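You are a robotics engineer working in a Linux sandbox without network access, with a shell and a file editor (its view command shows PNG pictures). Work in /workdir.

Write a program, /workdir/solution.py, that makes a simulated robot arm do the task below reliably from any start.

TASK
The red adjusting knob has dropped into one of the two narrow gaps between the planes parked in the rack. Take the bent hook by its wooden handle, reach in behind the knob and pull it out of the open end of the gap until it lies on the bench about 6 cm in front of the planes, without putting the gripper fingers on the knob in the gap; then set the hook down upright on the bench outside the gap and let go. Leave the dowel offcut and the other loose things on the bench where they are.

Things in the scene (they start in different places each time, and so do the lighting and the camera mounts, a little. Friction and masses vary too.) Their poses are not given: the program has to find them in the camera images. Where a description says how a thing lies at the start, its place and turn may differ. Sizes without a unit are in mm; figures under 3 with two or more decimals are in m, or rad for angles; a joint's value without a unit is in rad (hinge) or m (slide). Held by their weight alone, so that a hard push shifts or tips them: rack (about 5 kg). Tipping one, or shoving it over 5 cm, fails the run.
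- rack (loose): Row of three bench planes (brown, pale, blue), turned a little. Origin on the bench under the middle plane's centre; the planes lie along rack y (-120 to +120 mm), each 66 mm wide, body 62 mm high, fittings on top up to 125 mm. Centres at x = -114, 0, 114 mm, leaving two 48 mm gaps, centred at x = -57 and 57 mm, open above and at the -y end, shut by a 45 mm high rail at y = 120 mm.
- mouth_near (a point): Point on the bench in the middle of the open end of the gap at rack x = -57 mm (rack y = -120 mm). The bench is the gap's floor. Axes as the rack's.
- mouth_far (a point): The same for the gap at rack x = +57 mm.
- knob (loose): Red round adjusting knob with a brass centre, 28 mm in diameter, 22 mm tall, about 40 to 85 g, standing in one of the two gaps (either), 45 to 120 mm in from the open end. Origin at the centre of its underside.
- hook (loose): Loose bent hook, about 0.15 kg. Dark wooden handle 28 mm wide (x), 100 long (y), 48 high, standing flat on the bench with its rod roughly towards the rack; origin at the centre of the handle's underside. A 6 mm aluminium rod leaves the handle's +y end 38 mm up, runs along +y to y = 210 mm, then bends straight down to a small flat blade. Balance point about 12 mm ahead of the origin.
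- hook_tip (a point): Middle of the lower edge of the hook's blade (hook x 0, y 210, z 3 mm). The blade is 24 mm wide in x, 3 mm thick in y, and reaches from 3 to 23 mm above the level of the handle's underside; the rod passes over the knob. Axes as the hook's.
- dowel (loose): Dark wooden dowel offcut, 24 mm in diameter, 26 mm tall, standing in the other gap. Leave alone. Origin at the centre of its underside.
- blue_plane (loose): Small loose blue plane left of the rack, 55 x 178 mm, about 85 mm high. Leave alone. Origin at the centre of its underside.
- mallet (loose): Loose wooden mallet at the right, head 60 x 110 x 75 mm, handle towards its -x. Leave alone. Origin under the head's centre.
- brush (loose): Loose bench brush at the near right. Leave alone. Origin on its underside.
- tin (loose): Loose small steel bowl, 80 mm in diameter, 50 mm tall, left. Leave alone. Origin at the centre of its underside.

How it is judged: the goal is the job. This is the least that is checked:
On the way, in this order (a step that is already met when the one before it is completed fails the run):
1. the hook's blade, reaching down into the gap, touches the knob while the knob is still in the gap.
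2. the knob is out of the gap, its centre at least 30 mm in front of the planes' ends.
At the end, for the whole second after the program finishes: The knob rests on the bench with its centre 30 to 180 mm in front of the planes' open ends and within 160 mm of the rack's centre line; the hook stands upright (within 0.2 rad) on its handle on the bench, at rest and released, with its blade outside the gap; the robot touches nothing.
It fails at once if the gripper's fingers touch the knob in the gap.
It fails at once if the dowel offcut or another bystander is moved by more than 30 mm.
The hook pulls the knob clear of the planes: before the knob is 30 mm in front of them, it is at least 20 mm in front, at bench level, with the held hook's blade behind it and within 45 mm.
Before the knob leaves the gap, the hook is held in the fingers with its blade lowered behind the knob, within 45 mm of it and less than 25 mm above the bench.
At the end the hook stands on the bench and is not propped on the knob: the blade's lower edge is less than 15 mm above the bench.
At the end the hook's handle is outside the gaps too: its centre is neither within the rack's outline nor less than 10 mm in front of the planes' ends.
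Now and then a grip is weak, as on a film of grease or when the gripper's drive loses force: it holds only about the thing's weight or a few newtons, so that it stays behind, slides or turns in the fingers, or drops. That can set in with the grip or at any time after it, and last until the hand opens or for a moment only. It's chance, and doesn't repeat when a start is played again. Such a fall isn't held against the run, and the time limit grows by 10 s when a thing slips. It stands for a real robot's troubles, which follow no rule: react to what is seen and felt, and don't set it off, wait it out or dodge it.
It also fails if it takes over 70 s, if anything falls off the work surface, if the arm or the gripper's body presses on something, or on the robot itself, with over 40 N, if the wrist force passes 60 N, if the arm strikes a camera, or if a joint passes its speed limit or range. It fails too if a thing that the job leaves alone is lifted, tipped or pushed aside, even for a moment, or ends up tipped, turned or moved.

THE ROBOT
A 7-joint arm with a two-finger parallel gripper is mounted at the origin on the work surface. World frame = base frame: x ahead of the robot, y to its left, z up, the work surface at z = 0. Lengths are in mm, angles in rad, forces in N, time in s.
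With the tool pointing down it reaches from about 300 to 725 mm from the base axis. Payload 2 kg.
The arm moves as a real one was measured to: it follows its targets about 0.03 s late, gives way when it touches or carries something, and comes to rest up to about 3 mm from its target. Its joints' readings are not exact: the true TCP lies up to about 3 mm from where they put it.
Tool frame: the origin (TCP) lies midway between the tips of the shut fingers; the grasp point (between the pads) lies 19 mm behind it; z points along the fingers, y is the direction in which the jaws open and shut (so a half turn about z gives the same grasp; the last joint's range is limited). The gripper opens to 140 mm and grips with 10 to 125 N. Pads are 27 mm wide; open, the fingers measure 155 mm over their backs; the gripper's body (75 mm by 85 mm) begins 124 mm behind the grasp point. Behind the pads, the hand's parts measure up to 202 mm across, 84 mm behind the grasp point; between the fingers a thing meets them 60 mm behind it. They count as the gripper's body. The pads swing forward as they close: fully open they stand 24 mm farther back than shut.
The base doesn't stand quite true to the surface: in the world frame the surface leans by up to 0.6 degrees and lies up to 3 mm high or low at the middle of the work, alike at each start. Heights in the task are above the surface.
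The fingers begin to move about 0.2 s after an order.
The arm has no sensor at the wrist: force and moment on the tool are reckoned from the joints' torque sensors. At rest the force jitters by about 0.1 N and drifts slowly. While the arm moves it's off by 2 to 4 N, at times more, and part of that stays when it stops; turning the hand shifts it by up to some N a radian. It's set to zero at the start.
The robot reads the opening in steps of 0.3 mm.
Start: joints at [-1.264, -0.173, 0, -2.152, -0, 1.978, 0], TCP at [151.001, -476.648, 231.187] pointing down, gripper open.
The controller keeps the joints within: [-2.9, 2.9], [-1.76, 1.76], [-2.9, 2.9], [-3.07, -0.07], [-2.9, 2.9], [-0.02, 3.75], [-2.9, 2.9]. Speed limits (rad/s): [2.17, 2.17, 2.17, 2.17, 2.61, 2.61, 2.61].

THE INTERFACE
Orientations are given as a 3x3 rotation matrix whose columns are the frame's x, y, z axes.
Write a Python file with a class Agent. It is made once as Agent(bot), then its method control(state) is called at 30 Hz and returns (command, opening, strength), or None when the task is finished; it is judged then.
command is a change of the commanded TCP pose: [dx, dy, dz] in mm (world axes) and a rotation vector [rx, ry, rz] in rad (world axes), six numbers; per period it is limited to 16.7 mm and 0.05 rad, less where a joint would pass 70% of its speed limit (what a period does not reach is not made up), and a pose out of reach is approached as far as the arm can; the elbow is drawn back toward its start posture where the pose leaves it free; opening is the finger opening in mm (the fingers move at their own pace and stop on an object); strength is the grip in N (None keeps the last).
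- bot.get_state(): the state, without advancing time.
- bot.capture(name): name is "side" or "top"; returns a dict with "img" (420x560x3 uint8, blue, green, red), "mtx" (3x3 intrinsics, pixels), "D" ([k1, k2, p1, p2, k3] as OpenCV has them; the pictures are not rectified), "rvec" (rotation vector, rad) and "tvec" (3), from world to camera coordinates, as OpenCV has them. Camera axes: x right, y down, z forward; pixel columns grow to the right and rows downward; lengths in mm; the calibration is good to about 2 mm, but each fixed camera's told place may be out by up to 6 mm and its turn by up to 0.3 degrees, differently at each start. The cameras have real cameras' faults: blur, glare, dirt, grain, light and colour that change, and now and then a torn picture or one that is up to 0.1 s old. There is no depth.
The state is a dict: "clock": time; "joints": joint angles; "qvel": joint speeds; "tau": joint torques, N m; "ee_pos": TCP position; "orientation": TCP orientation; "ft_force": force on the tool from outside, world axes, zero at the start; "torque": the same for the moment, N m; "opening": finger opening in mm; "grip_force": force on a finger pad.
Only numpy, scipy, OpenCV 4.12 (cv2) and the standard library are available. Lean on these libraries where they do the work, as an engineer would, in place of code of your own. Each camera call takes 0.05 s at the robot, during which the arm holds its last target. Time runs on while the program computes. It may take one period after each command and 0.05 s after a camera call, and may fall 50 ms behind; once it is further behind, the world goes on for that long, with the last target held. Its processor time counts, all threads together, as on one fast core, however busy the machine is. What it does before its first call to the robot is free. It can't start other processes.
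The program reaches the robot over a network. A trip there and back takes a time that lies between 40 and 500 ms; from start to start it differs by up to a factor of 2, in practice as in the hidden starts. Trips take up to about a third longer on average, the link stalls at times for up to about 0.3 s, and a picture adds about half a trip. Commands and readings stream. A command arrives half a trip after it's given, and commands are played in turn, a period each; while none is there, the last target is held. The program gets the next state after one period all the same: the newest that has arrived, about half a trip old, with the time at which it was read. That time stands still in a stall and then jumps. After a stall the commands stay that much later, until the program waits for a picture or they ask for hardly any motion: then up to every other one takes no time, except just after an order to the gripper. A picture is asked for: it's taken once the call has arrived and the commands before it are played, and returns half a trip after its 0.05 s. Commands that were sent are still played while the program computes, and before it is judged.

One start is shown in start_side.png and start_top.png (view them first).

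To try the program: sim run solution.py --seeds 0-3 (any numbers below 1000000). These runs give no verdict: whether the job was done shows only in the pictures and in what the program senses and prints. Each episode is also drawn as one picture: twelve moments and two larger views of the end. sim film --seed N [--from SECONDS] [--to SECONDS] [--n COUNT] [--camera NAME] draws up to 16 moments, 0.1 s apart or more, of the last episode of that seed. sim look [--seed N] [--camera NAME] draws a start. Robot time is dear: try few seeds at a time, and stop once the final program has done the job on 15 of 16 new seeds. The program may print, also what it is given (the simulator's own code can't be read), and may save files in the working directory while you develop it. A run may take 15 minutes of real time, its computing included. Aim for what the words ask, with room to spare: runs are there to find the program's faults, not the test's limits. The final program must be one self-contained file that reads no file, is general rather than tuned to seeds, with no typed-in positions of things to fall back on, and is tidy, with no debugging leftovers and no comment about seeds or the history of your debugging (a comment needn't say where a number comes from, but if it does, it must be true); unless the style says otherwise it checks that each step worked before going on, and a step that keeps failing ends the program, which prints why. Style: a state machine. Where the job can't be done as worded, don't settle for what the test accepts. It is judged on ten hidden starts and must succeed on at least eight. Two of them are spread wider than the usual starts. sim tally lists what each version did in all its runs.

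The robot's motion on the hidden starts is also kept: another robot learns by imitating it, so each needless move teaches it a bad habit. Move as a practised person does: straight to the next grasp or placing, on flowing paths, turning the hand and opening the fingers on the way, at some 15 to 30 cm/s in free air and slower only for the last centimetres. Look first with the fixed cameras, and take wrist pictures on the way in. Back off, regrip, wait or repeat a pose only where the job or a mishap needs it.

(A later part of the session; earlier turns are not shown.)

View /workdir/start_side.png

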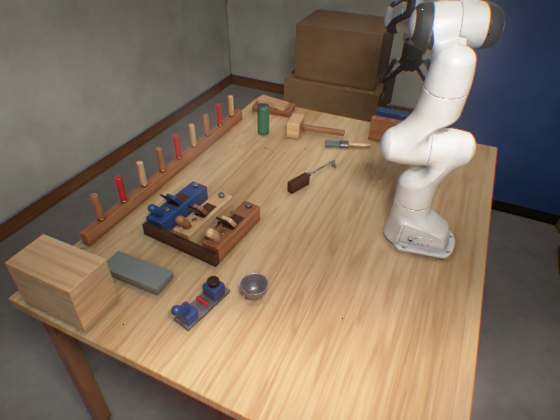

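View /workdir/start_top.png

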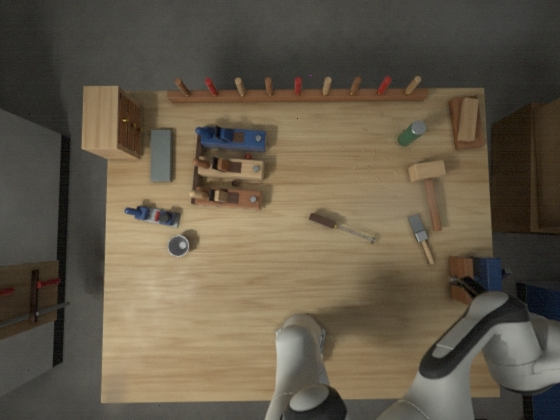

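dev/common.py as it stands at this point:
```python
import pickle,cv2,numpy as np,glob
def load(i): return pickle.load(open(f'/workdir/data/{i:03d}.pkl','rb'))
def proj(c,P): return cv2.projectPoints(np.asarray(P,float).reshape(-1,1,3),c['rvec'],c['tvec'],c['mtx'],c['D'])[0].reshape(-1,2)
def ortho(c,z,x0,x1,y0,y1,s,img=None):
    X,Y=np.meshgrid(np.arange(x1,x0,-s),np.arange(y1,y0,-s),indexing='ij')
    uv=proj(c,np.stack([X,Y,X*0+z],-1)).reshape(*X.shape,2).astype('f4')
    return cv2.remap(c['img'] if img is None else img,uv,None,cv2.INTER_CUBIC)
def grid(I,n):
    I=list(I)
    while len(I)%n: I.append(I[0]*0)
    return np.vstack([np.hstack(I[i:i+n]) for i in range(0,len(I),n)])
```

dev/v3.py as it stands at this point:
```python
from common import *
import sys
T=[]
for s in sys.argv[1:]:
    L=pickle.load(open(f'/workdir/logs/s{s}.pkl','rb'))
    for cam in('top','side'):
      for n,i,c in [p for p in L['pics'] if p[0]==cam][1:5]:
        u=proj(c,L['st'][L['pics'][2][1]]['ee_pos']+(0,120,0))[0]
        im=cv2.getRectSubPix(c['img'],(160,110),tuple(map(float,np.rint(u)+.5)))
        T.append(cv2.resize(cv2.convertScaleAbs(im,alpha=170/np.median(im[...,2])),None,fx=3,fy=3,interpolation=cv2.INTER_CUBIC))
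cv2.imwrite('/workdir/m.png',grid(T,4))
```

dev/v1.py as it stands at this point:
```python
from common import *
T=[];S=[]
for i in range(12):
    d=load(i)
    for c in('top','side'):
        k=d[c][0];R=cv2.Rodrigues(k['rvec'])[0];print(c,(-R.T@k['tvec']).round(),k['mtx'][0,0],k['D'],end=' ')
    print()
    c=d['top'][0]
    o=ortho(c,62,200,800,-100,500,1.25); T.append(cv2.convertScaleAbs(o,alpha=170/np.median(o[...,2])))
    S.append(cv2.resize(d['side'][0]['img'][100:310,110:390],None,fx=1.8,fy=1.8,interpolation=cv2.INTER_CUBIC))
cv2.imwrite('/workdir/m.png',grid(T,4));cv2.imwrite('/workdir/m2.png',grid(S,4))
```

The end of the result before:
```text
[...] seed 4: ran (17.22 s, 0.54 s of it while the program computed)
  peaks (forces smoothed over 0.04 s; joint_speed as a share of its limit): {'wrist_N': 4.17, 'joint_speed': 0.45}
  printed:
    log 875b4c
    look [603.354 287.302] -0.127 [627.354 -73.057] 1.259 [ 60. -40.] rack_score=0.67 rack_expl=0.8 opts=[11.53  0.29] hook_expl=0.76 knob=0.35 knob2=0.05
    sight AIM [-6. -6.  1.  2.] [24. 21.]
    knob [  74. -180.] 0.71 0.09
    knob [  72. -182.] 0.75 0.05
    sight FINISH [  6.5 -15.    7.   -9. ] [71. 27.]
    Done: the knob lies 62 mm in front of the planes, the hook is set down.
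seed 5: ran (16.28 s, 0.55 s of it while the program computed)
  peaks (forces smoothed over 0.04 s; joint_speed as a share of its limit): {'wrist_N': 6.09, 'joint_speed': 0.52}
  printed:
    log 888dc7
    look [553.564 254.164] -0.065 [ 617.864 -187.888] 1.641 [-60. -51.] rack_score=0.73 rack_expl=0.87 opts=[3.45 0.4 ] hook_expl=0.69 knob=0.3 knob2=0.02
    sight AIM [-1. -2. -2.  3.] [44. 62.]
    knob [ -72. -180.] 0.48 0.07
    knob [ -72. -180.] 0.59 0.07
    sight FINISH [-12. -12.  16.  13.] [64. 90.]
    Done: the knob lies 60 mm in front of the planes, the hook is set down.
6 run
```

```bash
cd /workdir; cat > dev/v4.py <<'E'
from common import *
import sys
T=[]
for s in sys.argv[2:]:
    L=pickle.load(open(f'/workdir/logs/s{s}.pkl','rb'))
    st=[x for x in L['st'] if x['step']=='RELEASE'][-1];h=st['hand'];d=np.array([-np.sin(h[3]),np.cos(h[3]),0]);d*=np.sign(d[1])
    for cam in('top','side'):
        c=[p for p in L['pics'] if p[0]==cam][-1][2];w=int(sys.argv[1])
        u=proj(c,h[:3]+d*(185 if w<60 else 150))[0]
        im=cv2.getRectSubPix(c['img'],(w,w),tuple(map(float,np.rint(u)+.5)))
        T.append(cv2.resize(cv2.convertScaleAbs(im,alpha=160/np.median(im[...,2])),(400,400),interpolation=cv2.INTER_CUBIC));cv2.putText(T[-1],s,(5,25),0,.8,(0,255,0),2)
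cv2.imwrite('/workdir/m.png',grid(T,4 if len(T)<20 else 6))
E
python3 dev/v4.py 36 0 1 2 3 4 5; sim film --seed 0 --from 9.5 --to 12.5 --n 12 --camera top
```

View /workdir/m.png

```text
picture: /workdir/pics/part_0_0.png
```

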